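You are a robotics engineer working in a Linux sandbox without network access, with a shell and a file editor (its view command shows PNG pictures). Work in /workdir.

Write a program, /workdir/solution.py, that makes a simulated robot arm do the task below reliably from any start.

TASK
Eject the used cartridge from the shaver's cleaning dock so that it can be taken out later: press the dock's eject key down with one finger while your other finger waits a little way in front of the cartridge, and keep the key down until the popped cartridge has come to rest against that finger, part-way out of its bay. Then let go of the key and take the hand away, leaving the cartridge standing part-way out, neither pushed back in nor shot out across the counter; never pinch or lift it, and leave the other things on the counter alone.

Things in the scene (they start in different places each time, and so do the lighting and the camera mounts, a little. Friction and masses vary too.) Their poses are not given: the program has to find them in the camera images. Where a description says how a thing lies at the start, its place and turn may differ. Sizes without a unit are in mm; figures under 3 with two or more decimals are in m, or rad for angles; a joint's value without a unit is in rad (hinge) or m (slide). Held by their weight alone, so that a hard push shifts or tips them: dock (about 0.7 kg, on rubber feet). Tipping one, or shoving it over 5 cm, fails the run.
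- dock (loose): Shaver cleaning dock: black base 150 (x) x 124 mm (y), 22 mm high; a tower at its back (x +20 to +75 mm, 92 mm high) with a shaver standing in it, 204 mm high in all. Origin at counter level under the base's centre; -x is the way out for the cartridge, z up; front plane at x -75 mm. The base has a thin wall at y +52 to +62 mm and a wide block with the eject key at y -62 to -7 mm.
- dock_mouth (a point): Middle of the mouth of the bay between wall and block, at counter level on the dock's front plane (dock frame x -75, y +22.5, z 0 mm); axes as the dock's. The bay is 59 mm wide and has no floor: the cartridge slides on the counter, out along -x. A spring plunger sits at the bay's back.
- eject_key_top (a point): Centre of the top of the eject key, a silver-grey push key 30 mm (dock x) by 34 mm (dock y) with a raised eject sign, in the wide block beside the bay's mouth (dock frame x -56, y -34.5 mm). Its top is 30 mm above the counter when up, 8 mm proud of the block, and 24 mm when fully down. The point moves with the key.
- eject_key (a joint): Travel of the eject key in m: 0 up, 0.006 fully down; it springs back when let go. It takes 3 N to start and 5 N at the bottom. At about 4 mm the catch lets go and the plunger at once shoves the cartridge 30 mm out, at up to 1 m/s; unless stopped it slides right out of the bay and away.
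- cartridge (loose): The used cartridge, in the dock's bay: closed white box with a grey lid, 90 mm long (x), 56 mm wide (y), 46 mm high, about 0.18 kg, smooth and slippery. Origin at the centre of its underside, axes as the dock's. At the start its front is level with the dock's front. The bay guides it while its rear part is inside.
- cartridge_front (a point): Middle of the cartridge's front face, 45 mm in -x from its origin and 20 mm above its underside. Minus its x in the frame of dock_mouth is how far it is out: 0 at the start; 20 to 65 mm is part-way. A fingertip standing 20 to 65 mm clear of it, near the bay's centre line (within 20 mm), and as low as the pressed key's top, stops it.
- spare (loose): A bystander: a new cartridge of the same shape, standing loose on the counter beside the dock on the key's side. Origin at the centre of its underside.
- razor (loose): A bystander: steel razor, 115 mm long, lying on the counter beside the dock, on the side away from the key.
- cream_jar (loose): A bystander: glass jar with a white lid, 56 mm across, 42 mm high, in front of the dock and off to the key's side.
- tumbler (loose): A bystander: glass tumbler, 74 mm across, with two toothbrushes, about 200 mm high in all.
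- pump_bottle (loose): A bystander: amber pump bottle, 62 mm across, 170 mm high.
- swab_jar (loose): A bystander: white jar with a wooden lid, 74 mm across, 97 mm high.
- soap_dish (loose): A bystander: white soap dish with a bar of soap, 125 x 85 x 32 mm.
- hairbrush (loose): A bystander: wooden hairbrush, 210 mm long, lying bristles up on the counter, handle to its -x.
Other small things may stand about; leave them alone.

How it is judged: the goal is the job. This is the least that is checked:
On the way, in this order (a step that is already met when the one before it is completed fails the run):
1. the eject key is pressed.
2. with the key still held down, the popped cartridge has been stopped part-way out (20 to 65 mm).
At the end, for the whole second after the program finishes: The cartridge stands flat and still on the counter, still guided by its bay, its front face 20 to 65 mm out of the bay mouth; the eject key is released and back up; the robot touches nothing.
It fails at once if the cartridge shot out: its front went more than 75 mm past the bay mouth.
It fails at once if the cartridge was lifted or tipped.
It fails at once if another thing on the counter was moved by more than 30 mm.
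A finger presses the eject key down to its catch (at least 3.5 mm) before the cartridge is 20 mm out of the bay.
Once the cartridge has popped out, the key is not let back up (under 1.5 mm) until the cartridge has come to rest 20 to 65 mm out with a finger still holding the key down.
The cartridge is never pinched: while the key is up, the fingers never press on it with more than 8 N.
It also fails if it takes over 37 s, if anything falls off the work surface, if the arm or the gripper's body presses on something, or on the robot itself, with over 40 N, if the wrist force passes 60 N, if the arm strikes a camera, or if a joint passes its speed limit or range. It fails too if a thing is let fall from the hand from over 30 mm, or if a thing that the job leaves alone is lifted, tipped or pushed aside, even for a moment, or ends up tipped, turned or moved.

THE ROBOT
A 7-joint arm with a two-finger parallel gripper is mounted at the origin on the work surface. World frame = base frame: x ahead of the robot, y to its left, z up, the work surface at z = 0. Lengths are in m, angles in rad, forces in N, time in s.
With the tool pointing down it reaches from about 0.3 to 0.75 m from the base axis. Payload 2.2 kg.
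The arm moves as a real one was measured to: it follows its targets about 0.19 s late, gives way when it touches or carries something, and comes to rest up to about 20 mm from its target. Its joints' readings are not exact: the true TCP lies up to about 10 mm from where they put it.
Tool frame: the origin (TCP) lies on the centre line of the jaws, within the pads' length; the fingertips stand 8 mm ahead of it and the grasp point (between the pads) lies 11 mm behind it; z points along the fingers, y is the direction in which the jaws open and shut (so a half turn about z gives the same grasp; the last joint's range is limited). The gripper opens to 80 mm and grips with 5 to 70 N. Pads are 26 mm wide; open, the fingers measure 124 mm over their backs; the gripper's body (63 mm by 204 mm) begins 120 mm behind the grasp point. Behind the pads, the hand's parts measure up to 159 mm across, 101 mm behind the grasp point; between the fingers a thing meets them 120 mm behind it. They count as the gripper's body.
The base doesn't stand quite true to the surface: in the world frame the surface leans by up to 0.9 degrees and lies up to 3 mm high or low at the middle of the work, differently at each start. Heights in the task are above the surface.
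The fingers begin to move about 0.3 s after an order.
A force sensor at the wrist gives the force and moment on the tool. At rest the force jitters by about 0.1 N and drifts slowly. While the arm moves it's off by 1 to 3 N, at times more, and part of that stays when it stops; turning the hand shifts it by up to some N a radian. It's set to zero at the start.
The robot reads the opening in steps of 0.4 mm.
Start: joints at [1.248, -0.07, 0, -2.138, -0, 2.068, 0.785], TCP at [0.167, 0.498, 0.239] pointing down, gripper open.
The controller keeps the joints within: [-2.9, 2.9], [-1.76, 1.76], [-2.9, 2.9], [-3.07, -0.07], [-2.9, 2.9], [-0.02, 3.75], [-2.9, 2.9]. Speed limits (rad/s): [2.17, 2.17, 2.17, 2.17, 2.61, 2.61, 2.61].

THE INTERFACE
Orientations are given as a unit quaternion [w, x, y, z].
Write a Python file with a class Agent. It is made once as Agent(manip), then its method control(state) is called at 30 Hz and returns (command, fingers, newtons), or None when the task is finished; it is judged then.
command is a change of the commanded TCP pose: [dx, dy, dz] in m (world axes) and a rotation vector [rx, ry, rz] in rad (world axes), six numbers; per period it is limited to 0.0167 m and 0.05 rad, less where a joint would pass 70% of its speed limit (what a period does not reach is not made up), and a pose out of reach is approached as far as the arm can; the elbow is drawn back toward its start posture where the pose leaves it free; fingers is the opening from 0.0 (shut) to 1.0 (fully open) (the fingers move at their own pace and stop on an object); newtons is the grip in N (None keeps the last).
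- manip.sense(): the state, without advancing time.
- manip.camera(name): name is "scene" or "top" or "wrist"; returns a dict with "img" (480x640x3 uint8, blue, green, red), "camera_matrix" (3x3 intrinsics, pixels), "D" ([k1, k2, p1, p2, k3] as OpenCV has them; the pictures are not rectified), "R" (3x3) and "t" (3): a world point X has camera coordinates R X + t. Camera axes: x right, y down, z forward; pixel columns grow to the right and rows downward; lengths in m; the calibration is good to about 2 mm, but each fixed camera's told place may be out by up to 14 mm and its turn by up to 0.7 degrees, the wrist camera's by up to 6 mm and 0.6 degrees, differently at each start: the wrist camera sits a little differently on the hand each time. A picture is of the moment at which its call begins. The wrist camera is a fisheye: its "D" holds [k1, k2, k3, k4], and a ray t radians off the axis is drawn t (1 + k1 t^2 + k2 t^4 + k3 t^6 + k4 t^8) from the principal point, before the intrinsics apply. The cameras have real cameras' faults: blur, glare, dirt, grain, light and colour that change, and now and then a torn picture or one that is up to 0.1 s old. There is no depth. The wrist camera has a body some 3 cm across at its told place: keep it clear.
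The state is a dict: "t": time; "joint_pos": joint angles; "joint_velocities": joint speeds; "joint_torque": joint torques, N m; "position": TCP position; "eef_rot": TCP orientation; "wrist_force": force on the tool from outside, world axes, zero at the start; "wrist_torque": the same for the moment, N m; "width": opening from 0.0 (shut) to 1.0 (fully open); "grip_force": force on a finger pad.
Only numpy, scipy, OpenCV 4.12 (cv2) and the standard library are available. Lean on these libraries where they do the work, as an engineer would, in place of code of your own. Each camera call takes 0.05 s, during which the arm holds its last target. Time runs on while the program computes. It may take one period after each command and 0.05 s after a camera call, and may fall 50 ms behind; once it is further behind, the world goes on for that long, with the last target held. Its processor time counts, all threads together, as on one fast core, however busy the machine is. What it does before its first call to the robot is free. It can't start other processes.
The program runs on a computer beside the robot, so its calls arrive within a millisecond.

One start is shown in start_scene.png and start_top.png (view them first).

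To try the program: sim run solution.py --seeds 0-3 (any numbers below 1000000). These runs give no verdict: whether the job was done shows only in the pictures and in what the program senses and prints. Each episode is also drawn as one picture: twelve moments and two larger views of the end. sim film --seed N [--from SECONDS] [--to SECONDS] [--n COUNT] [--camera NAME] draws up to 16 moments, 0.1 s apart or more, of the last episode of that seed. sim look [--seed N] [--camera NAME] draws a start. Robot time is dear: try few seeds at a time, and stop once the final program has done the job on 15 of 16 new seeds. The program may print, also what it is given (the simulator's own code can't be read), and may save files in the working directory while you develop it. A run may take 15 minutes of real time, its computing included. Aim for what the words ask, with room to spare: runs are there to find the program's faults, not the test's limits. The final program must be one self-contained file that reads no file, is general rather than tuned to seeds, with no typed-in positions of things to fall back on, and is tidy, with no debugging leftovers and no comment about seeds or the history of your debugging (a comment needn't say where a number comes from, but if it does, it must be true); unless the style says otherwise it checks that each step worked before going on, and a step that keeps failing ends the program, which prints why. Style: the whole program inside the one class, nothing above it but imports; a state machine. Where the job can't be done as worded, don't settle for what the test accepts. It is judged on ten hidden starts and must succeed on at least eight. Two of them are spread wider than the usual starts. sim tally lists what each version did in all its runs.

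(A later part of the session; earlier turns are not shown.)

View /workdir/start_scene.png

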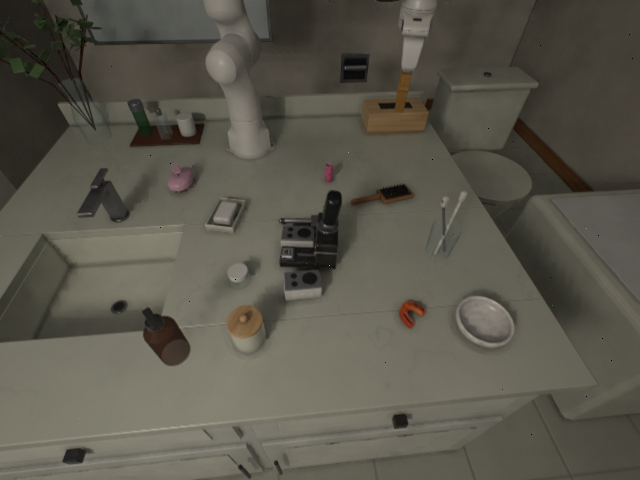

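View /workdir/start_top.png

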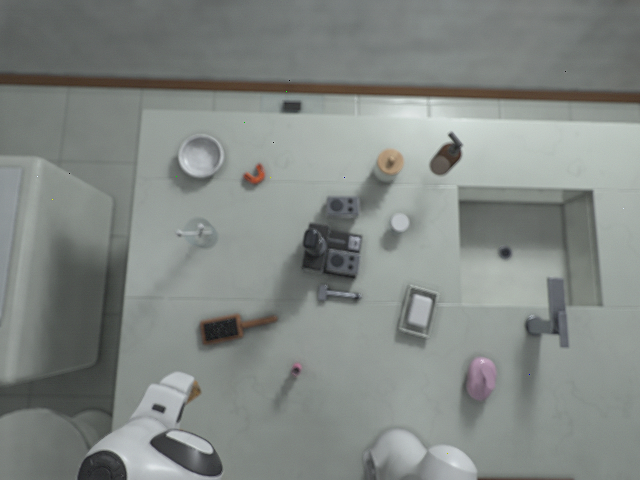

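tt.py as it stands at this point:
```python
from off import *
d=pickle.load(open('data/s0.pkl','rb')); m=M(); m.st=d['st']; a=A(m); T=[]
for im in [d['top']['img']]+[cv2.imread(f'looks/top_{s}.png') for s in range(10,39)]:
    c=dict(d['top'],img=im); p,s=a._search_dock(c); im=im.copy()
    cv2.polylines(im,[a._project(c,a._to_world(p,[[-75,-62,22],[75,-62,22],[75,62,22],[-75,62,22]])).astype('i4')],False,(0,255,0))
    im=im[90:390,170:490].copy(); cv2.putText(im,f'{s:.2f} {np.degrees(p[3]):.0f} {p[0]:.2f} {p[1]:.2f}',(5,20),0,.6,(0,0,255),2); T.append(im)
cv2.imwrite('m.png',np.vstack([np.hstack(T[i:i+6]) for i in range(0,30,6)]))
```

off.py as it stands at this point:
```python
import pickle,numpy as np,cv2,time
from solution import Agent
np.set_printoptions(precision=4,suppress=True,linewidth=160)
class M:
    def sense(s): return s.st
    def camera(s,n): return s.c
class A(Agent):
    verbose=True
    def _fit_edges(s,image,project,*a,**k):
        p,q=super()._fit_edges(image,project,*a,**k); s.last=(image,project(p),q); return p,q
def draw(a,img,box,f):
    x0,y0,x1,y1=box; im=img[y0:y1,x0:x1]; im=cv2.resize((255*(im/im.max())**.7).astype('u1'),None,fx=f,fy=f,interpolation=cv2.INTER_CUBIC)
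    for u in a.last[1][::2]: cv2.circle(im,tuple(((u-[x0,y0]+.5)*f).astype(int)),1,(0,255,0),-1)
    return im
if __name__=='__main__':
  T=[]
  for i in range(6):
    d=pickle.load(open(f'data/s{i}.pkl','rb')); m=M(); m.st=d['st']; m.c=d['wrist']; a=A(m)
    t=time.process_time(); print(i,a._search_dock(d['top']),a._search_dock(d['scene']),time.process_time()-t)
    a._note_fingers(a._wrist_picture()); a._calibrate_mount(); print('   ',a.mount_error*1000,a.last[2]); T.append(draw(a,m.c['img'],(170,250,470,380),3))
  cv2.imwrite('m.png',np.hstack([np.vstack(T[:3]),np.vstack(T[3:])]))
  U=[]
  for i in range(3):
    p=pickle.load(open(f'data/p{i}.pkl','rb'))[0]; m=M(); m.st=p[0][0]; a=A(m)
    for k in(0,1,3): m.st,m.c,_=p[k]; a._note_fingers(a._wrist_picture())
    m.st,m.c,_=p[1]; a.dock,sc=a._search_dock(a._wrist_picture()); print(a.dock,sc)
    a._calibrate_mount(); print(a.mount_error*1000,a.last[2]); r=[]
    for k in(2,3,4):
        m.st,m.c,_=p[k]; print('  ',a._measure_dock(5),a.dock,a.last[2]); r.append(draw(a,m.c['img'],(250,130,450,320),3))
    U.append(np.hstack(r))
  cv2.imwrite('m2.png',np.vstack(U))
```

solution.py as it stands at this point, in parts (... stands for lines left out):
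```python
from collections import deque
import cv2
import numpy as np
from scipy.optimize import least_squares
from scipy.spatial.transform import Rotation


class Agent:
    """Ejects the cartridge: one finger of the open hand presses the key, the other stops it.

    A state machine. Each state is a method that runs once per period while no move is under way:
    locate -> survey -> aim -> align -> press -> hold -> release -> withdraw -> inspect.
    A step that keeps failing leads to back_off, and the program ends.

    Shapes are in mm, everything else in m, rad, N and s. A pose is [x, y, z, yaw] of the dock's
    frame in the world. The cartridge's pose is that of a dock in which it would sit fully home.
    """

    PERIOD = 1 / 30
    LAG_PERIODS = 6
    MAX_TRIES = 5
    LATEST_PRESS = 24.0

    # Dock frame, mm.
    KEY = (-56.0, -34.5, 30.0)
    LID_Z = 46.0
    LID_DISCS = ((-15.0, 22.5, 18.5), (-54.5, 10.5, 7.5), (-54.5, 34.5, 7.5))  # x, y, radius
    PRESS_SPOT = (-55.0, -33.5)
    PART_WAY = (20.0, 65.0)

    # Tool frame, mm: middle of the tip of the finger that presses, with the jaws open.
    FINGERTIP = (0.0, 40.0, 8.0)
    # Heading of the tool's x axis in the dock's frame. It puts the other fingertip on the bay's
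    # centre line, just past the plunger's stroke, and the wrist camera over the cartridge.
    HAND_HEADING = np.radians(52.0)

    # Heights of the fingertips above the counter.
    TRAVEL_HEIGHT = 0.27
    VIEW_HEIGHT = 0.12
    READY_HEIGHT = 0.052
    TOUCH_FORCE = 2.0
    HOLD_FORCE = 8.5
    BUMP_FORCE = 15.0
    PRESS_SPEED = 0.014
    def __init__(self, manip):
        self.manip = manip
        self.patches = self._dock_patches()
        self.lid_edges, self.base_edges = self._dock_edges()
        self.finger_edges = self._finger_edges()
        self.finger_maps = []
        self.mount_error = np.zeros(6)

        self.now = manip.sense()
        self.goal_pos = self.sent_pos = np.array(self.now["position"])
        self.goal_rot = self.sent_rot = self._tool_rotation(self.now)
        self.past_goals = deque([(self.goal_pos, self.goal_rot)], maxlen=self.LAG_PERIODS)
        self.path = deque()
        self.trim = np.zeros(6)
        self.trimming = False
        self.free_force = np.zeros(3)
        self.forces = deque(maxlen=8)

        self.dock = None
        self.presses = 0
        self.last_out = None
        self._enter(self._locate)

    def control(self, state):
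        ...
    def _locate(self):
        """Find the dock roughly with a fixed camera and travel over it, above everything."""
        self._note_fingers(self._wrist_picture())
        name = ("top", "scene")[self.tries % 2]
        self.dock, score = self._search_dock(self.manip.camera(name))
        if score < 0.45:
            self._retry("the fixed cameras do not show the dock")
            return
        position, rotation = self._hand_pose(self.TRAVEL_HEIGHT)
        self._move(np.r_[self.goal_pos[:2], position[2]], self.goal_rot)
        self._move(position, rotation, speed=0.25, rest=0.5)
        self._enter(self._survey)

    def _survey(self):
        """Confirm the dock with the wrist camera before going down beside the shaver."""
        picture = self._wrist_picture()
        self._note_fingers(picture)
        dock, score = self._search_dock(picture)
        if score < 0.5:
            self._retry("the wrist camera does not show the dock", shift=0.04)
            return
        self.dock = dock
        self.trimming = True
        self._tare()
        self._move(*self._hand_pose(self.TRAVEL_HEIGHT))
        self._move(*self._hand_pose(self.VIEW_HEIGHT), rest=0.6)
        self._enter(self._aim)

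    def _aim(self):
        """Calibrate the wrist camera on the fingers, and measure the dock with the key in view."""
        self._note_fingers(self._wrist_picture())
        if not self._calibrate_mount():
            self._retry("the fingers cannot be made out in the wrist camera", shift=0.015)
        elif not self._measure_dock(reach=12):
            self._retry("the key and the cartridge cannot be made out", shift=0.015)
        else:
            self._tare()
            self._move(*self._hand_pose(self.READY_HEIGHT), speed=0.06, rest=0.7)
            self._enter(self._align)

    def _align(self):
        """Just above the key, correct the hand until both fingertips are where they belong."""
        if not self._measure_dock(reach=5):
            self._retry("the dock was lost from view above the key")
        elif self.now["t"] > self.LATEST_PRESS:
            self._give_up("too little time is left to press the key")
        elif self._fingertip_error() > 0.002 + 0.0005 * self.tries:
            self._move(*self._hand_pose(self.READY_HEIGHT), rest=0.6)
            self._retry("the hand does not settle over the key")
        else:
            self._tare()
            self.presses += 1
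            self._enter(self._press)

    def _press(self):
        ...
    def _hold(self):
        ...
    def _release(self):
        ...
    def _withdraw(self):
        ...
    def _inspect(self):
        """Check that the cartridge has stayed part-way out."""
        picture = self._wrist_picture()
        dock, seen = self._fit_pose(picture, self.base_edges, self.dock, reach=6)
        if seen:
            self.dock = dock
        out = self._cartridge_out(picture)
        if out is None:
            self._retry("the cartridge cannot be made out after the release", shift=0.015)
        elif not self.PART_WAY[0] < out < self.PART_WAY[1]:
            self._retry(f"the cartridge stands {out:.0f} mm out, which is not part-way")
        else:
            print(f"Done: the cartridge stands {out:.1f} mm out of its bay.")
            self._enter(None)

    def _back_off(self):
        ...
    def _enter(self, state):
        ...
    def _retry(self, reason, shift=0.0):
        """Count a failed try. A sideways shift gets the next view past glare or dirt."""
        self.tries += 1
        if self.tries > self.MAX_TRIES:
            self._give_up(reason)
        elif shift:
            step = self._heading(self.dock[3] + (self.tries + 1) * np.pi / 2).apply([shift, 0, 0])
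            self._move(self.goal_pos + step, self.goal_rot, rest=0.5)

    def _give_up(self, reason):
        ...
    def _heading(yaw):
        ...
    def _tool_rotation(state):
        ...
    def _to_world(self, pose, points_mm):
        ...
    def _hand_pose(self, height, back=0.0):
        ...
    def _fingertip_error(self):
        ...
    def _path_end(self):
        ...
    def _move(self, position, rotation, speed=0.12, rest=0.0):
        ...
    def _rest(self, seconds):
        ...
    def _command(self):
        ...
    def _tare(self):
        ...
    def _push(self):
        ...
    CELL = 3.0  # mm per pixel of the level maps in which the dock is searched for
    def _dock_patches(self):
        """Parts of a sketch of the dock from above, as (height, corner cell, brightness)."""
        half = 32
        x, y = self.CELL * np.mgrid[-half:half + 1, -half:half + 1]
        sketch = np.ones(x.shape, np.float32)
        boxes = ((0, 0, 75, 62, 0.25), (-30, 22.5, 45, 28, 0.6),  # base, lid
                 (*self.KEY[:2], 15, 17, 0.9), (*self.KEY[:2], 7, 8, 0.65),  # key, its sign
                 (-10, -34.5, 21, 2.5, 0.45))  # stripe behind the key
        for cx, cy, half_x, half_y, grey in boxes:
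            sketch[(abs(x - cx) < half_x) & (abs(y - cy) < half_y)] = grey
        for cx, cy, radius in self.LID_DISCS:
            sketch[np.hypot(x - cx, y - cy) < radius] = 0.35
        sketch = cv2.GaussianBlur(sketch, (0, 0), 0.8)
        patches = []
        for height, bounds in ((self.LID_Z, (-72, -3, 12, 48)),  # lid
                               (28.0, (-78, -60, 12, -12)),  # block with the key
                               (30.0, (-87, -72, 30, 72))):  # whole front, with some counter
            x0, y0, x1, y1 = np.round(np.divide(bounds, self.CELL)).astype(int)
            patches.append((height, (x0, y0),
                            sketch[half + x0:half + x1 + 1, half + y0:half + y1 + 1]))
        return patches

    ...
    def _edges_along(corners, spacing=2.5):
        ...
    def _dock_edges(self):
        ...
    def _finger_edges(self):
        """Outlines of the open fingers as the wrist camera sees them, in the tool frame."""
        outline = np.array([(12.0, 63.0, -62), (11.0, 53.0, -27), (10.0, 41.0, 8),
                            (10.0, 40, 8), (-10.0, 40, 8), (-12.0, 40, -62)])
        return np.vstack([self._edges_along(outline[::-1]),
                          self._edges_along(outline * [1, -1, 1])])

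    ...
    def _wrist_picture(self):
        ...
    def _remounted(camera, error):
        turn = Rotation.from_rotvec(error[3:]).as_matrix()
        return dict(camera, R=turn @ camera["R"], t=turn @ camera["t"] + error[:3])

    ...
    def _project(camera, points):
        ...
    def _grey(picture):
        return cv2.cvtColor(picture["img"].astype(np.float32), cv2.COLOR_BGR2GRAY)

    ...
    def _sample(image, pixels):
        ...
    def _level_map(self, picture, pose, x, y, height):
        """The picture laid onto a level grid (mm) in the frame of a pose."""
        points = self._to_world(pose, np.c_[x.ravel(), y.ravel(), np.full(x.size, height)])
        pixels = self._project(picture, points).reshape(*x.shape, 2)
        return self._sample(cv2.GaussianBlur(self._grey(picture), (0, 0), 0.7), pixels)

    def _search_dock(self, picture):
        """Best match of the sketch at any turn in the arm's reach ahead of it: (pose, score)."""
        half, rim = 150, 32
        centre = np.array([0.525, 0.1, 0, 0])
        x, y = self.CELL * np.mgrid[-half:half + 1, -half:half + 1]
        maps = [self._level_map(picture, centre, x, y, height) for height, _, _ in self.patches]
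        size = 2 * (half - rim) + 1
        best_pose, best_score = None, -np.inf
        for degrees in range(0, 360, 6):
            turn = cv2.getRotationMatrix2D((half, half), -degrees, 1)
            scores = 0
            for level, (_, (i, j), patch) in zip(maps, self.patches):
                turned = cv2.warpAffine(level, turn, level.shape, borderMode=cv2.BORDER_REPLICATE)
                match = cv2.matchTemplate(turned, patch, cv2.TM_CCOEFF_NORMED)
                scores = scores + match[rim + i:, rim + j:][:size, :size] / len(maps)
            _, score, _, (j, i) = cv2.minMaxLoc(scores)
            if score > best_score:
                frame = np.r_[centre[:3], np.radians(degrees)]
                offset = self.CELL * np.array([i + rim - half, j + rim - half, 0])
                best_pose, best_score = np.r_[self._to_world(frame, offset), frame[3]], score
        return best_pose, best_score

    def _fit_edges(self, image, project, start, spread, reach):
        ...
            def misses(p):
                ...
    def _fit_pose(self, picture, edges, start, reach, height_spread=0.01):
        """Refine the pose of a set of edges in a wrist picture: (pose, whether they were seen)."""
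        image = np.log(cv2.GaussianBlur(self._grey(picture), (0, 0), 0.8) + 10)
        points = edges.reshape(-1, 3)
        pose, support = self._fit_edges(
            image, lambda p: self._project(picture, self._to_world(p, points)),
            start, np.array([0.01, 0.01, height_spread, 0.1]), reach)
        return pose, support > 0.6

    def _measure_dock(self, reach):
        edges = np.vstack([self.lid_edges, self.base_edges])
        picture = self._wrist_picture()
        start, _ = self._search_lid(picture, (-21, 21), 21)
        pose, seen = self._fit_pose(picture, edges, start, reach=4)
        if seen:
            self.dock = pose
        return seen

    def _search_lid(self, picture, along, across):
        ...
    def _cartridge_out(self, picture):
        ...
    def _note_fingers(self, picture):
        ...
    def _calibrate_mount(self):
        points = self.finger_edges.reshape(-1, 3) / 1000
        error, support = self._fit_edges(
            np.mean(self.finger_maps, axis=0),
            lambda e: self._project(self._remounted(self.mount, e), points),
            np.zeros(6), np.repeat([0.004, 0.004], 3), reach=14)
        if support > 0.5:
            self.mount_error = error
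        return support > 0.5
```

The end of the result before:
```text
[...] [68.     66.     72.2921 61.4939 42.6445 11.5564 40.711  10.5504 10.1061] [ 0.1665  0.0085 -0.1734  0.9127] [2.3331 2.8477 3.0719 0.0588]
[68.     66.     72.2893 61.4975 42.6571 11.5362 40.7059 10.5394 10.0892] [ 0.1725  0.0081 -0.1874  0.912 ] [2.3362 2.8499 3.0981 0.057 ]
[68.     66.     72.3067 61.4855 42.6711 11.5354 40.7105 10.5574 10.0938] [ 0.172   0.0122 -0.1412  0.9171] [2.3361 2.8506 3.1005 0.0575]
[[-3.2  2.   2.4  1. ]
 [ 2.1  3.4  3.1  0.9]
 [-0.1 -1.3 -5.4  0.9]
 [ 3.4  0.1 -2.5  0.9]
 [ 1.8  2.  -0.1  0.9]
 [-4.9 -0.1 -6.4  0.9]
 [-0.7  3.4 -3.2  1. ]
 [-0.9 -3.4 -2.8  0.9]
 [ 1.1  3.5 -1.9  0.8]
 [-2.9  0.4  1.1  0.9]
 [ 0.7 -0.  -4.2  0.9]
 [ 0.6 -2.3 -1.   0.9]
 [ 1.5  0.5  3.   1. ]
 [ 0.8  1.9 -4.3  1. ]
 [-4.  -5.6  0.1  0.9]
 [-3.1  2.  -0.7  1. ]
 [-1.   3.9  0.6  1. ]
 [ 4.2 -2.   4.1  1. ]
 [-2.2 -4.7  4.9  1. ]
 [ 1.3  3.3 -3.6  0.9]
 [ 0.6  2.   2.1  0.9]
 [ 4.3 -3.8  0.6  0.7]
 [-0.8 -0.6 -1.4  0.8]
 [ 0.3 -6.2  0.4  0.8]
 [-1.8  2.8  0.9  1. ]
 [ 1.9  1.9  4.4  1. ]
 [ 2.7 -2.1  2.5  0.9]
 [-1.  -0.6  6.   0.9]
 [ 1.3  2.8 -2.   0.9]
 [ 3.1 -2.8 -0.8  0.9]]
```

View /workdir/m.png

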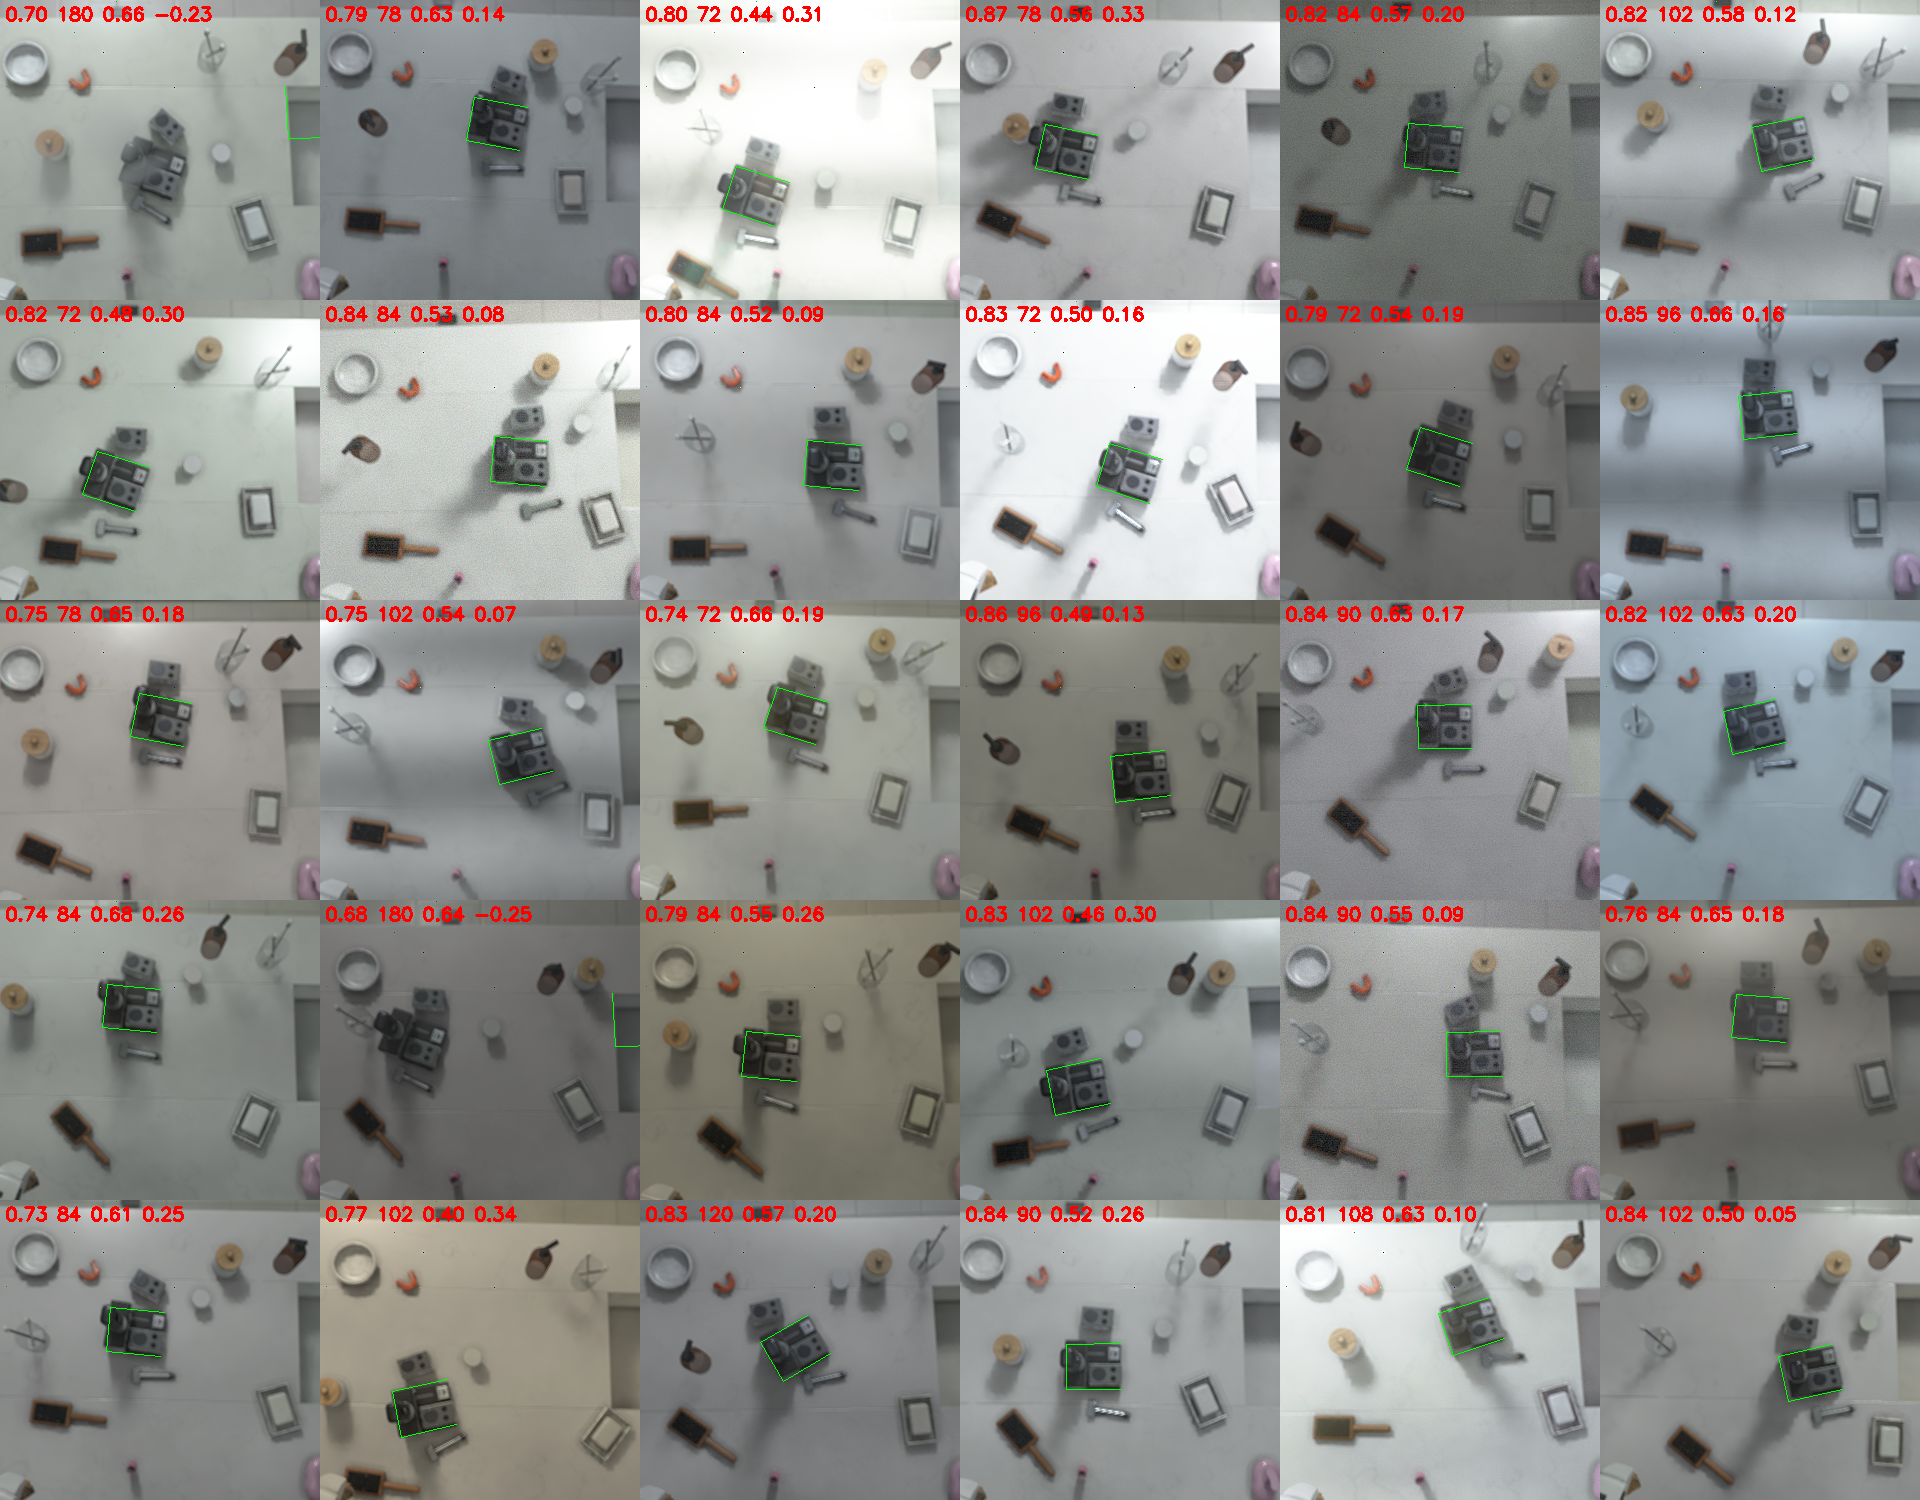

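```bash
cd /workdir; python3 - <<'E'
s=open('solution.py').read()
def r(a,b):
    global s
    assert a in s,a
    s=s.replace(a,b)
r("sketch = cv2.GaussianBlur(sketch, (0, 0), 0.8)","sketch = self._detail(cv2.GaussianBlur(sketch, (0, 0), 0.8))")
r('''"""The picture laid onto''','''"""The picture's detail, laid onto''')
r("        return self._sample(cv2.GaussianBlur(self._grey(picture), (0, 0), 0.7), pixels)","        return self._detail(self._sample(self._grey(picture), pixels))")
r('''        return cv2.cvtColor(picture["img"].astype(np.float32), cv2.COLOR_BGR2GRAY)
''','''        grey = cv2.cvtColor(picture["img"].astype(np.float32), cv2.COLOR_BGR2GRAY)
        return cv2.GaussianBlur(grey, (0, 0), 0.8)

    @staticmethod
    def _detail(image):
        return image - cv2.GaussianBlur(image, (0, 0), 3.0)
''')
r("np.log(cv2.GaussianBlur(self._grey(picture), (0, 0), 0.8) + 10)","np.sqrt(self._grey(picture))")
r('''[(12.0, 63.0, -62), (11.0, 53.0, -27), (10.0, 41.0, 8),
                            (10.0, 40, 8), (-10.0, 40, 8), (-12.0, 40, -62)]''','''[(12.0, 72.3, -62), (11.0, 61.5, -27), (11.5, 42.7, 8), (11.5, 40.7, 8),
                            (-11.5, 40.7, 8), (-10.6, 40.0, -42), (-10.1, 40.0, -92)]''')
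r("self.mount_error = np.zeros(6)","self.mount_error = np.zeros(3)")
r('''        turn = Rotation.from_rotvec(error[3:]).as_matrix()
        return dict(camera, R=turn @ camera["R"], t=turn @ camera["t"] + error[:3])''','''        return dict(camera, t=camera["t"] + error)''')
r("np.zeros(6), np.repeat([0.004, 0.004], 3), reach=14)","np.zeros(3), np.full(3, 0.002), reach=16)")
r("FINGERTIP = (0.0, 40.0, 8.0)","FINGERTIP = (0.0, 41.5, 8.0)")
r("_measure_dock(reach=12)","_measure_dock()");r("_measure_dock(reach=5)","_measure_dock()");r("_measure_dock(self, reach)","_measure_dock(self)")
open('solution.py','w').write(s)
E
sed -i 's/_measure_dock(5)/_measure_dock()/' off.py; python3 off.py
cat > tt2.py <<'E'
from off import *
d=pickle.load(open('data/s0.pkl','rb')); m=M(); m.st=d['st']; a=A(m); T=[]
L=[]; o=cv2.minMaxLoc
def f(x): r=o(x); L.append(r[1]); return r
cv2.minMaxLoc=f
cs=[pickle.load(open(f'data/s{i}.pkl','rb'))[n] for n in('top','scene') for i in range(6)]+[dict(pickle.load(open(f'data/p{i}.pkl','rb'))[0][1][1],fisheye=True) for i in range(3)]+[dict(d['top'],img=cv2.imread(f'looks/top_{s}.png')) for s in range(10,40)]
for c in cs:
    L.clear(); p,s=a._search_dock(c); print(p,round(s,2),round(np.roll(L,-np.argmax(L))[5:-4].max(),2))
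E
python3 tt2.py
```

```text
0 (array([0.5052, 0.2042, 0.    , 1.2566]), 0.6343227624893188) (array([ 0.579 , -0.233 ,  0.    ,  3.1416]), 0.43150967359542847) 1.690850913
    [2.4907 2.6144 0.2019] 0.9135802469135802
1 (array([0.5974, 0.2146, 0.    , 2.0944]), 0.7304414510726929) (array([0.63  , 0.196 , 0.    , 1.9897]), 0.48350241780281067) 1.6427779
    [-3.4178  2.1008 -2.5796] 0.9444444444444444
2 (array([0.5468, 0.1087, 0.    , 1.2566]), 0.6647632122039795) (array([0.5352, 0.1193, 0.    , 1.3614]), 0.47189781069755554) 1.6412783319999997
    [1.004  3.0959 3.0701] 0.9567901234567902
3 (array([0.4165, 0.2424, 0.    , 1.6755]), 0.7554671764373779) (array([0.4308, 0.25  , 0.    , 1.6755]), 0.4836435914039612) 1.6080341679999997
    [ 0.7279 -0.3068 -3.2315] 0.9012345679012346
4 (array([0.6398, 0.1037, 0.    , 1.2566]), 0.6972625851631165) (array([0.6417, 0.0999, 0.    , 1.2566]), 0.4929029643535614) 1.624314471
    [ 0.7392 -3.0452  4.1345] 0.9691358024691358
5 (array([0.5771, 0.1941, 0.    , 1.4661]), 0.7422294020652771) (array([0.5858, 0.1901, 0.    , 1.4661]), 0.5395957231521606) 1.4964656289999994
    [ 1.81   -5.4075  1.7823] 0.8580246913580247
[0.5082 0.1938 0.     1.2566] 0.6648585200309753
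[ 2.5507  2.644  -0.1442] 0.9444444444444444
   True [0.5065 0.1975 0.0032 1.1942] 0.8677248677248677
   True [0.5064 0.1983 0.0034 1.1957] 0.8571428571428571
   True [0.5065 0.1988 0.003  1.1964] 0.7724867724867724
[0.6242 0.1869 0.     1.9897] 0.7333385348320007
[-3.4326  2.0304 -2.1087] 0.9691358024691358
   True [ 0.621   0.1927 -0.0005  2.0217] 0.8518518518518519
   True [ 0.6203  0.1935 -0.0002  2.0295] 0.783068783068783
   True [ 0.6198  0.1939 -0.0007  2.0381] 0.783068783068783
[0.544  0.1001 0.     1.2566] 0.7322003841400146
[0.9983 2.9927 3.1331] 0.9691358024691358
   True [0.5414 0.1054 0.0012 1.2558] 0.8042328042328042
   True [0.5411 0.1057 0.0012 1.2549] 0.798941798941799
   True [0.5406 0.1058 0.0006 1.2573] 0.7671957671957672
[0.5052 0.2042 0.     1.2566] 0.63 0.47
[0.5974 0.2146 0.     2.0944] 0.73 0.48
[0.5468 0.1087 0.     1.2566] 0.66 0.43
[0.4165 0.2424 0.     1.6755] 0.76 0.41
[0.6398 0.1037 0.     1.2566] 0.7 0.5
[0.5771 0.1941 0.     1.4661] 0.74 0.46
[ 0.579  -0.233   0.      3.1416] 0.43 0.42
[0.63   0.196  0.     1.9897] 0.48 0.42
[0.5352 0.1193 0.     1.3614] 0.47 0.43
[0.4308 0.25   0.     1.6755] 0.48 0.44
[0.6417 0.0999 0.     1.2566] 0.49 0.43
[0.5858 0.1901 0.     1.4661] 0.54 0.41
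[0.5082 0.1938 0.     1.2566] 0.66 0.41
[0.6242 0.1869 0.     1.9897] 0.73 0.39
[0.544  0.1001 0.     1.2566] 0.73 0.42
[0.6331 0.1322 0.     1.3614] 0.69 0.43
[0.4371 0.3052 0.     1.2566] 0.75 0.43
[0.5584 0.3291 0.     1.3614] 0.82 0.48
[0.5688 0.201  0.     1.4661] 0.76 0.47
[0.5789 0.1207 0.     1.7802] 0.74 0.45
[0.477  0.3017 0.     1.2566] 0.75 0.48
[0.5285 0.0755 0.     1.4661] 0.74 0.49
[0.5184 0.0947 0.     1.4661] 0.68 0.42
[0.4999 0.1586 0.     1.2566] 0.73 0.44
[0.5433 0.1855 0.     1.2566] 0.74 0.48
[0.6605 0.1595 0.     1.6755] 0.76 0.44
[0.6515 0.1788 0.     1.2566] 0.7 0.48
[0.5436 0.0702 0.     1.7802] 0.64 0.45
[0.659  0.1921 0.     1.2566] 0.7 0.46
[0.4887 0.1294 0.     1.6755] 0.78 0.44
[0.627  0.169  0.     1.5708] 0.76 0.48
[0.6268 0.1983 0.     1.7802] 0.74 0.46
[0.6807 0.2616 0.     1.4661] 0.65 0.45
[0.5925 0.3622 0.     1.1519] 0.56 0.42
[0.5452 0.2638 0.     1.4661] 0.7 0.43
[0.462  0.2952 0.     1.7802] 0.73 0.48
[0.549  0.091  0.     1.5708] 0.75 0.44
[0.6511 0.1803 0.     1.4661] 0.7 0.42
[0.6129 0.2476 0.     1.4661] 0.64 0.45
[0.4045 0.3351 0.     1.7802] 0.71 0.45
[0.5677 0.194  0.     2.0944] 0.75 0.48
[0.516  0.256  0.     1.5708] 0.77 0.47
[0.6274 0.0954 0.     1.885 ] 0.71 0.43
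[0.4968 0.0449 0.     1.7802] 0.76 0.46
[0.4766 0.3283 0.     1.4661] 0.76 0.46
```

```bash
cd /workdir; cat > ed.py <<'E'
s=open('solution.py').read()
def r(a,b):
    global s
    assert a in s,a
    s=s.replace(a,b); open('solution.py','w').write(s)
E
python3 - <<'E'
from ed import r
r('''with a fixed camera and travel over it, above everything."""
        self._note_fingers(self._wrist_picture())
        name = ("top", "scene")[self.tries % 2]
        self.dock, score = self._search_dock(self.manip.camera(name))
        if score < 0.45:
            self._retry("the fixed cameras do not show the dock")
            return
        position, rotation = self._hand_pose(self.TRAVEL_HEIGHT)
''','''with the top camera and travel over it, above everything.

        If that camera does not show it, take the wrist camera to the middle of the reach to look.
        """
        self._note_fingers(self._wrist_picture())
        self.dock = self._search_dock(self.manip.camera("top"))
        if self.dock is not None:
            position, rotation = self._hand_pose(self.TRAVEL_HEIGHT)
        elif self.tries == 0:
            self.tries += 1
            return
        else:
            position, rotation = np.r_[np.mean(self.REACH), 0, self.TRAVEL_HEIGHT], self.goal_rot
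''')
r('''        dock, score = self._search_dock(picture)
        if score < 0.5:''','''        self.dock = self._search_dock(picture)
        if self.dock is None:''')
r('''        self.dock = dock
        self.trimming = True
        self._tare()
        self._move(*self._hand_pose(self.TRAVEL_HEIGHT))
        self._move(*self._hand_pose(self.VIEW_HEIGHT), rest=0.6)
        self._enter(self._aim)
''','''        self._move(*self._hand_pose(self.TRAVEL_HEIGHT), speed=0.2, rest=0.3)
        self._enter(self._lower)

    def _lower(self):
        """Once the hand has arrived over the dock, go down to where the key is in plain view."""
        if np.linalg.norm(self.now["position"] - self.goal_pos) > 0.03:
            self._rest(0.3)
            self._retry("the arm does not reach the dock")
            return
        self.trimming = True
        self._tare()
        self._move(*self._hand_pose(self.VIEW_HEIGHT), rest=0.6)
        self._enter(self._aim)
''')
r("survey -> aim","survey -> lower -> aim")
r("    LATEST_PRESS = 24.0\n","    LATEST_PRESS = 24.0\n    REACH = (0.3, 0.75)\n")
r("self._heading(self.dock[3] + (self.tries + 1) * np.pi / 2)","self._heading(-self.tries * np.pi / 2)")
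r('''"""Best match of the sketch at any turn in the arm's reach ahead of it: (pose, score)."""
        half, rim = 150, 32
        centre = np.array([0.525, 0.1, 0, 0])''','''"""The pose, at any turn on the counter ahead, at which the sketch matches, or None."""
        half, rim = 185, 32
        centre = np.array([np.mean(self.REACH), 0, 0, 0])''')
r("None, -np.inf","None, 0.53")
r("return best_pose, best_score","return best_pose")
E
cat > tail.py <<'E'

import pickle
Base=Agent
class Spy:
    def __init__(s,m): s.m=m; s.pics=[]
    def sense(s): return s.m.sense()
    def camera(s,n):
        st=s.m.sense(); c=s.m.camera(n); s.pics.append((s.a.state.__name__,n,st,c,s.a.dock,s.a.mount_error)); return c
class Agent(Base):
    def __init__(s,m):
        s.log=[]; s.txt=[]; super().__init__(Spy(m)); s.manip.a=s
    def _enter(s,f):
        s.txt.append(f"| {getattr(f,'__name__',None)}@{s.now['t']:.1f}"); super()._enter(f)
    def _fit_edges(s,*a,**k):
        p,q=super()._fit_edges(*a,**k); s.txt.append(f's{q:.2f}'); return p,q
    def _cartridge_out(s,p):
        o=super()._cartridge_out(p); s.txt.append(f'out={o and round(o,1)}')
        if s.state==s._hold:
            T=s.now['position']+s._tool_rotation(s.now).apply([[0,.0415,.008],[0,-.0415,.008]])
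            s.txt.append(str((1000*s._heading(-s.dock[3]).apply(T-s.dock[:3])).round(1).tolist())+f' F{s._push():.1f}')
        return o
    def _fingertip_error(s):
        e=super()._fingertip_error(); s.txt.append(f'e{e*1000:.1f}'); return e
    def control(s,st):
        c=super().control(st); s.log.append((getattr(s.state,'__name__',None),st,s.goal_pos,s.sent_pos,s.dock,s.free_force))
        if c is None:
            tag=str(int(abs([p for p in s.manip.pics if p[1]=='top'][0][3]['t'][0])*1e7))
            print(' '.join(s.txt)); print('TAG',tag); pickle.dump((s.log,s.manip.pics),open(f'/workdir/data/t_{tag}.pkl','wb'))
        return c
E
cat > go.sh <<'E'
cat solution.py tail.py $2 > dev.py; sim run dev.py --seeds $1 | tee out.txt | grep -v TAG
awk '/^seed [0-9]+:/{s=$2; sub(":","",s)} /TAG/{system("mv data/t_"$2".pkl data/r"s".pkl")}' out.txt
E
cat > tr.py <<'E'
import sys;from off import *
log,_=pickle.load(open(f'data/r{sys.argv[1]}.pkl','rb'))
for n,st,g,se,d,f in [l for l in log if l[0] in('_press','_hold','_release','_withdraw')][::int(sys.argv[2])]:
    H=A._heading(-d[3]); T=st['position']+A._tool_rotation(st).apply([[0,.0415,.008],[0,-.0415,.008]])
    print(n,f"{st['t']:.2f}",(1000*H.apply(T-d[:3])).round(1).ravel(),round((g[2]-d[2])*1000-8,1),H.apply(st['wrist_force']-f).round(1),round(st['grip_force'],1),round(st['width'],3))
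E
bash go.sh 0-1; python3 tr.py 0 2
```

```text
seed 0: ran (16.9 s, 0.95 s of it while the program computed)
  peaks (forces smoothed over 0.04 s; joint_speed as a share of its limit): {'wrist_N': 11.61, 'joint_speed': 0.47}
  printed:
    Done: the cartridge stands 26.8 mm out of its bay.
    | _locate@0.0 | _survey@0.0 | _lower@3.8 | _aim@5.0 s0.96 s0.84 | _align@6.8 s0.78 e1.7 | _press@8.7 | _hold@11.7 s0.84 out=26.5 [[-54.1, -35.1, 25.8], [-119.4, 16.1, 25.1]] F10.6 s0.89 out=26.4 [[-54.1, -35.1, 25.8], [-119.4, 16.1, 25.1]] F10.6 | _release@12.6 | _withdraw@12.7 | _inspect@14.3 s0.85 s0.99 out=26.8 | None@15.5
seed 1: ran (19.34 s, 1.07 s of it while the program computed)
  peaks (forces smoothed over 0.04 s; joint_speed as a share of its limit): {'wrist_N': 10.24, 'joint_speed': 0.51}
  printed:
    Done: the cartridge stands 29.7 mm out of its bay.
    | _locate@0.0 | _survey@0.0 | _lower@4.9 | _aim@6.1 s0.98 s0.75 | _align@7.9 s0.63 e3.6 s0.63 e1.5 | _press@10.9 | _hold@14.0 s0.89 out=31.4 [[-55.7, -32.8, 26.2], [-121.5, 17.9, 26.3]] F9.7 s0.89 out=31.3 [[-55.7, -32.8, 26.2], [-121.5, 17.9, 26.3]] F9.7 | _release@14.9 | _withdraw@15.0 | _inspect@16.8 s0.83 s1.00 out=29.7 | None@18.0
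seed 0 drawn, picture: /workdir/pics/film_11_0.png
seed 1 drawn, picture: /workdir/pics/film_11_1.png
2 run
_press 8.67 [ -56.5  -32.5   47.7 -121.8   18.7   47.9] 52.0 [-0.2 -0.  -0.1] 0.0 1.001
_press 8.78 [ -56.4  -32.5   47.7 -121.7   18.7   47.9] 51.0 [ 0.2 -0.1 -0.1] 0.0 1.001
_press 8.85 [ -56.3  -32.5   47.8 -121.6   18.7   47.9] 50.1 [ 0.1  0.  -0.1] 0.0 1.001
_press 8.92 [ -56.2  -32.5   47.8 -121.6   18.7   47.9] 49.2 [-0.   0.1  0.1] 0.0 1.001
_press 8.98 [ -56.1  -32.6   47.8 -121.4   18.6   47.9] 48.2 [-0.2  0.1  0.3] 0.0 1.001
_press 9.05 [ -56.   -32.7   47.9 -121.3   18.5   47.9] 47.3 [-0.3  0.1 -0. ] 0.0 1.001
_press 9.12 [ -55.8  -32.8   48.  -121.1   18.4   47.9] 46.4 [-0.2  0.1 -0. ] 0.0 1.001
_press 9.18 [ -55.7  -32.9   48.  -121.    18.3   47.9] 45.4 [-0.1  0.1  0.1] 0.0 1.001
_press 9.25 [ -55.5  -33.1   48.1 -120.8   18.2   48. ] 44.5 [-0.   0.1  0.2] 0.0 1.001
_press 9.32 [ -55.4  -33.2   48.2 -120.7   18.    48. ] 43.6 [-0.  -0.  -0.1] 0.0 1.001
_press 9.38 [ -55.3  -33.3   48.2 -120.5   17.9   48. ] 42.6 [ 0.1 -0.1  0.1] 0.0 1.001
_press 9.45 [ -55.1  -33.5   48.2 -120.4   17.8   47.9] 41.7 [0.1 0.  0.2] 0.0 1.001
_press 9.52 [ -55.   -33.6   47.9 -120.3   17.6   47.5] 40.8 [-0.1  0.2 -0.1] 0.0 1.001
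_press 9.58 [ -54.9  -33.7   47.2 -120.2   17.5   46.8] 39.8 [ 0.  -0.2  0.1] 0.0 1.001
_press 9.65 [ -54.9  -33.8   46.1 -120.2   17.5   45.8] 38.9 [-0.3 -0.5  0.2] 0.0 1.001
_press 9.72 [ -54.9  -33.8   44.8 -120.2   17.4   44.5] 38.0 [-0.3  0.3 -0.3] 0.0 1.001
_press 9.78 [ -54.9  -33.8   43.3 -120.2   17.4   43. ] 37.0 [ 0.1  0.  -0. ] 0.0 1.001
_press 9.85 [ -55.   -33.8   41.8 -120.3   17.5   41.5] 36.1 [ 0.1 -0.   0.4] 0.0 1.001
_press 9.92 [ -55.   -33.8   40.2 -120.3   17.5   40. ] 35.2 [ 0.3  0.2 -0.4] 0.0 1.001
_press 9.98 [ -55.1  -33.7   38.8 -120.4   17.5   38.6] 34.2 [ 0.2  0.7 -0.3] 0.0 1.001
_press 10.05 [ -55.1  -33.7   37.4 -120.4   17.5   37.2] 33.3 [ 0.4  0.3 -0.3] 0.0 1.001
_press 10.12 [ -55.1  -33.7   36.1 -120.4   17.5   36. ] 32.4 [ 0.2 -0.5 -0.4] 0.0 1.001
_press 10.18 [ -55.1  -33.7   35.  -120.4   17.5   34.9] 31.4 [ 0.5  0.1 -0.2] 0.0 1.001
_press 10.25 [ -55.1  -33.7   33.9 -120.4   17.5   33.8] 30.5 [-0.   0.6  0.1] 0.0 1.001
_press 10.32 [ -55.1  -33.8   32.9 -120.4   17.5   32.8] 29.6 [-0.5  0.2  1.6] 1.0 1.001
_press 10.38 [ -55.   -33.9   32.6 -120.3   17.3   32.4] 28.6 [-0.8  1.   2.9] 1.5 1.001
_press 10.45 [ -55.   -33.9   32.6 -120.3   17.3   32.4] 27.7 [-0.6  1.   2.8] 1.5 1.001
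_press 10.52 [ -55.   -33.9   32.6 -120.3   17.3   32.4] 26.8 [-0.7  1.   3. ] 1.5 1.001
_press 10.58 [ -55.   -34.    32.6 -120.2   17.3   32.4] 25.8 [-0.9  1.1  3.2] 1.5 1.001
_press 10.65 [ -55.   -34.    32.4 -120.2   17.3   32.2] 24.9 [-1.   1.   3.7] 1.7 1.001
_press 10.72 [ -55.   -34.    32.  -120.2   17.2   31.8] 24.0 [-1.1  1.3  4.2] 1.9 1.001
_press 10.78 [ -54.9  -34.1   31.6 -120.2   17.2   31.4] 23.0 [-1.6  1.7  4.2] 2.0 1.001
_press 10.85 [ -54.9  -34.1   31.  -120.2   17.2   30.8] 22.1 [-1.5  1.6  4. ] 2.1 1.001
_press 10.92 [ -54.9  -34.1   30.3 -120.2   17.2   30.1] 21.2 [-1.3  1.3  4.4] 2.2 1.001
_press 10.98 [ -54.9  -34.1   29.6 -120.1   17.2   29.4] 20.2 [-1.4  1.5  4.7] 2.4 1.001
_press 11.05 [ -54.9  -34.1   28.9 -120.1   17.2   28.7] 19.3 [-0.3  1.3  3.6] 1.9 1.001
_press 11.12 [ -54.3  -34.4   28.2 -119.6   16.8   27.9] 18.4 [-11.9   2.    4.4] 5.4 1.001
_press 11.18 [ -54.4  -34.9   27.3 -119.8   16.2   26.8] 17.4 [-0.6  1.9  4. ] 2.2 1.001
_press 11.25 [ -54.3  -34.8   26.3 -119.7   16.3   25.9] 16.5 [-1.3  1.5  5.8] 3.1 1.001
_press 11.32 [ -54.3  -35.    26.1 -119.6   16.1   25.6] 15.6 [-2.2  3.1  7.8] 3.9 1.001
_press 11.38 [ -54.2  -35.    26.1 -119.6   16.2   25.6] 14.6 [-2.2  2.7  7.8] 3.9 1.001
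_press 11.45 [ -54.2  -35.    26.1 -119.6   16.1   25.6] 13.7 [-1.9  2.8  7.8] 3.9 1.001
_press 11.52 [ -54.2  -35.    26.1 -119.6   16.1   25.6] 12.8 [-2.   2.7  7.8] 4.0 1.001
_press 11.58 [ -54.2  -35.    26.1 -119.6   16.1   25.5] 11.8 [-2.1  2.9  8.2] 4.2 1.001
_press 11.65 [ -54.2  -35.1   26.  -119.5   16.1   25.4] 10.9 [-2.2  3.2  9.4] 4.6 1.001
_hold 11.72 [ -54.2  -35.1   25.9 -119.5   16.1   25.3] 10.9 [-2.6  3.4  9.8] 4.9 1.001
_hold 11.78 [ -54.1  -35.1   25.8 -119.5   16.1   25.2] 10.9 [-2.6  3.2 10.3] 5.2 1.001
_hold 11.85 [ -54.1  -35.1   25.8 -119.5   16.1   25.1] 10.9 [-2.8  3.7 10.7] 5.3 1.001
_hold 11.92 [ -54.1  -35.1   25.8 -119.5   16.1   25.1] 10.9 [-2.7  3.4 10.6] 5.3 1.001
_hold 11.98 [ -54.1  -35.1   25.8 -119.5   16.1   25.1] 10.9 [-2.6  3.4 10.6] 5.3 1.001
_hold 12.05 [ -54.1  -35.1   25.8 -119.5   16.1   25.1] 10.9 [-2.7  3.7 10.5] 5.3 1.001
_hold 12.12 [ -54.1  -35.1   25.8 -119.5   16.1   25.1] 10.9 [-2.6  3.4 10.5] 5.3 1.001
_hold 12.18 [ -54.1  -35.1   25.8 -119.5   16.1   25.1] 10.9 [-2.6  3.6 10.6] 5.3 1.001
_hold 12.25 [ -54.1  -35.1   25.8 -119.4   16.1   25.1] 10.9 [-2.6  3.5 10.6] 5.3 1.001
_hold 12.37 [ -54.1  -35.1   25.8 -119.4   16.1   25.1] 10.9 [-2.7  3.4 10.5] 5.3 1.001
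_hold 12.43 [ -54.1  -35.1   25.8 -119.4   16.1   25.1] 10.9 [-2.6  3.7 10.6] 5.3 1.001
_hold 12.50 [ -54.1  -35.1   25.8 -119.4   16.1   25.1] 10.9 [-2.7  3.4 10.7] 5.3 1.001
_hold 12.57 [ -54.1  -35.1   25.8 -119.4   16.1   25.1] 10.9 [-2.6  3.5 10.5] 5.3 1.001
_withdraw 12.68 [ -54.1  -35.1   25.8 -119.4   16.1   25.1] 11.0 [-2.7  3.5 10.5] 5.3 1.001
_withdraw 12.75 [ -54.1  -35.1   25.8 -119.4   16.1   25.1] 11.5 [-2.8  3.6 10.7] 5.3 1.001
_withdraw 12.82 [ -54.1  -35.1   25.8 -119.4   16.1   25.1] 12.6 [-2.8  3.5 10.4] 5.3 1.001
_withdraw 12.88 [ -54.1  -35.1   25.8 -119.4   16.1   25.1] 14.1 [-2.6  3.6 10.7] 5.3 1.001
_withdraw 12.95 [ -54.1  -35.1   25.8 -119.4   16.1   25.1] 16.0 [-2.7  3.7 10.5] 5.3 1.001
_withdraw 13.02 [ -54.2  -35.1   25.8 -119.5   16.1   25.1] 18.2 [-2.5  3.5 10.6] 5.3 1.001
_withdraw 13.08 [ -54.2  -35.2   25.8 -119.5   16.1   25.1] 20.7 [-2.4  3.6 10.7] 5.3 1.001
_withdraw 13.15 [ -54.2  -35.2   25.8 -119.5   16.1   25.1] 23.4 [-2.4  3.6 10.3] 5.3 1.001
_withdraw 13.22 [ -54.2  -35.3   26.  -119.4   16.    25.3] 26.2 [-2.3  4.   9.1] 4.5 1.001
_withdraw 13.28 [ -54.1  -35.4   26.2 -119.4   15.9   25.4] 29.2 [-1.9  3.5  7.3] 3.7 1.001
_withdraw 13.35 [ -54.1  -35.5   26.4 -119.3   15.8   25.6] 32.2 [-1.4  3.1  5.9] 2.9 1.001
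_withdraw 13.42 [ -54.1  -35.7   26.7 -119.3   15.6   25.8] 35.2 [-0.6  2.8  4.4] 2.3 1.001
_withdraw 13.48 [ -54.   -36.    27.2 -119.2   15.3   26.3] 38.1 [-0.6  3.3  4. ] 2.2 1.001
_withdraw 13.55 [ -53.8  -36.8   28.5 -119.    14.6   27.4] 40.9 [-0.2  2.6  3.6] 1.9 1.001
_withdraw 13.62 [ -53.5  -37.9   30.5 -118.7   13.5   29.1] 43.5 [-0.2  2.4  2.4] 1.6 1.001
_withdraw 13.68 [ -53.2  -39.3   32.8 -118.3   12.2   31.1] 45.9 [0.1 1.1 2.3] 1.2 1.001
_withdraw 13.75 [ -53.2  -40.7   34.9 -118.2   10.9   32.8] 47.9 [0.4 0.2 0.2] 0.0 1.001
_withdraw 13.82 [ -53.6  -41.8   36.4 -118.5    9.9   34.2] 49.6 [-0.3  0.  -0.3] 0.0 1.001
_withdraw 13.88 [ -54.2  -42.4   37.7 -119.1    9.3   35.4] 50.9 [-0.4  0.2 -0.5] 0.0 1.001
_withdraw 13.95 [ -54.8  -42.7   39.1 -119.6    9.    36.8] 51.7 [-0.2  0.6 -0. ] 0.0 1.001
_withdraw 14.02 [ -55.2  -42.9   40.6 -120.     8.9   38.3] 52.0 [-0.   0.3  0.1] 0.0 1.001
_withdraw 14.08 [ -55.4  -43.    42.1 -120.2    8.8   39.8] 52.0 [0.3 0.2 0.6] 0.0 1.001
_withdraw 14.15 [ -55.4  -43.1   43.4 -120.2    8.7   41.1] 52.0 [ 0.7  0.4 -0.1] 0.0 1.001
_withdraw 14.22 [ -55.4  -43.1   44.4 -120.2    8.6   42. ] 52.0 [ 0.1 -0.2 -0.1] 0.0 1.001
_withdraw 14.28 [ -55.3  -43.2   44.9 -120.1    8.6   42.5] 52.0 [ 0.2  0.  -0.1] 0.0 1.001
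```

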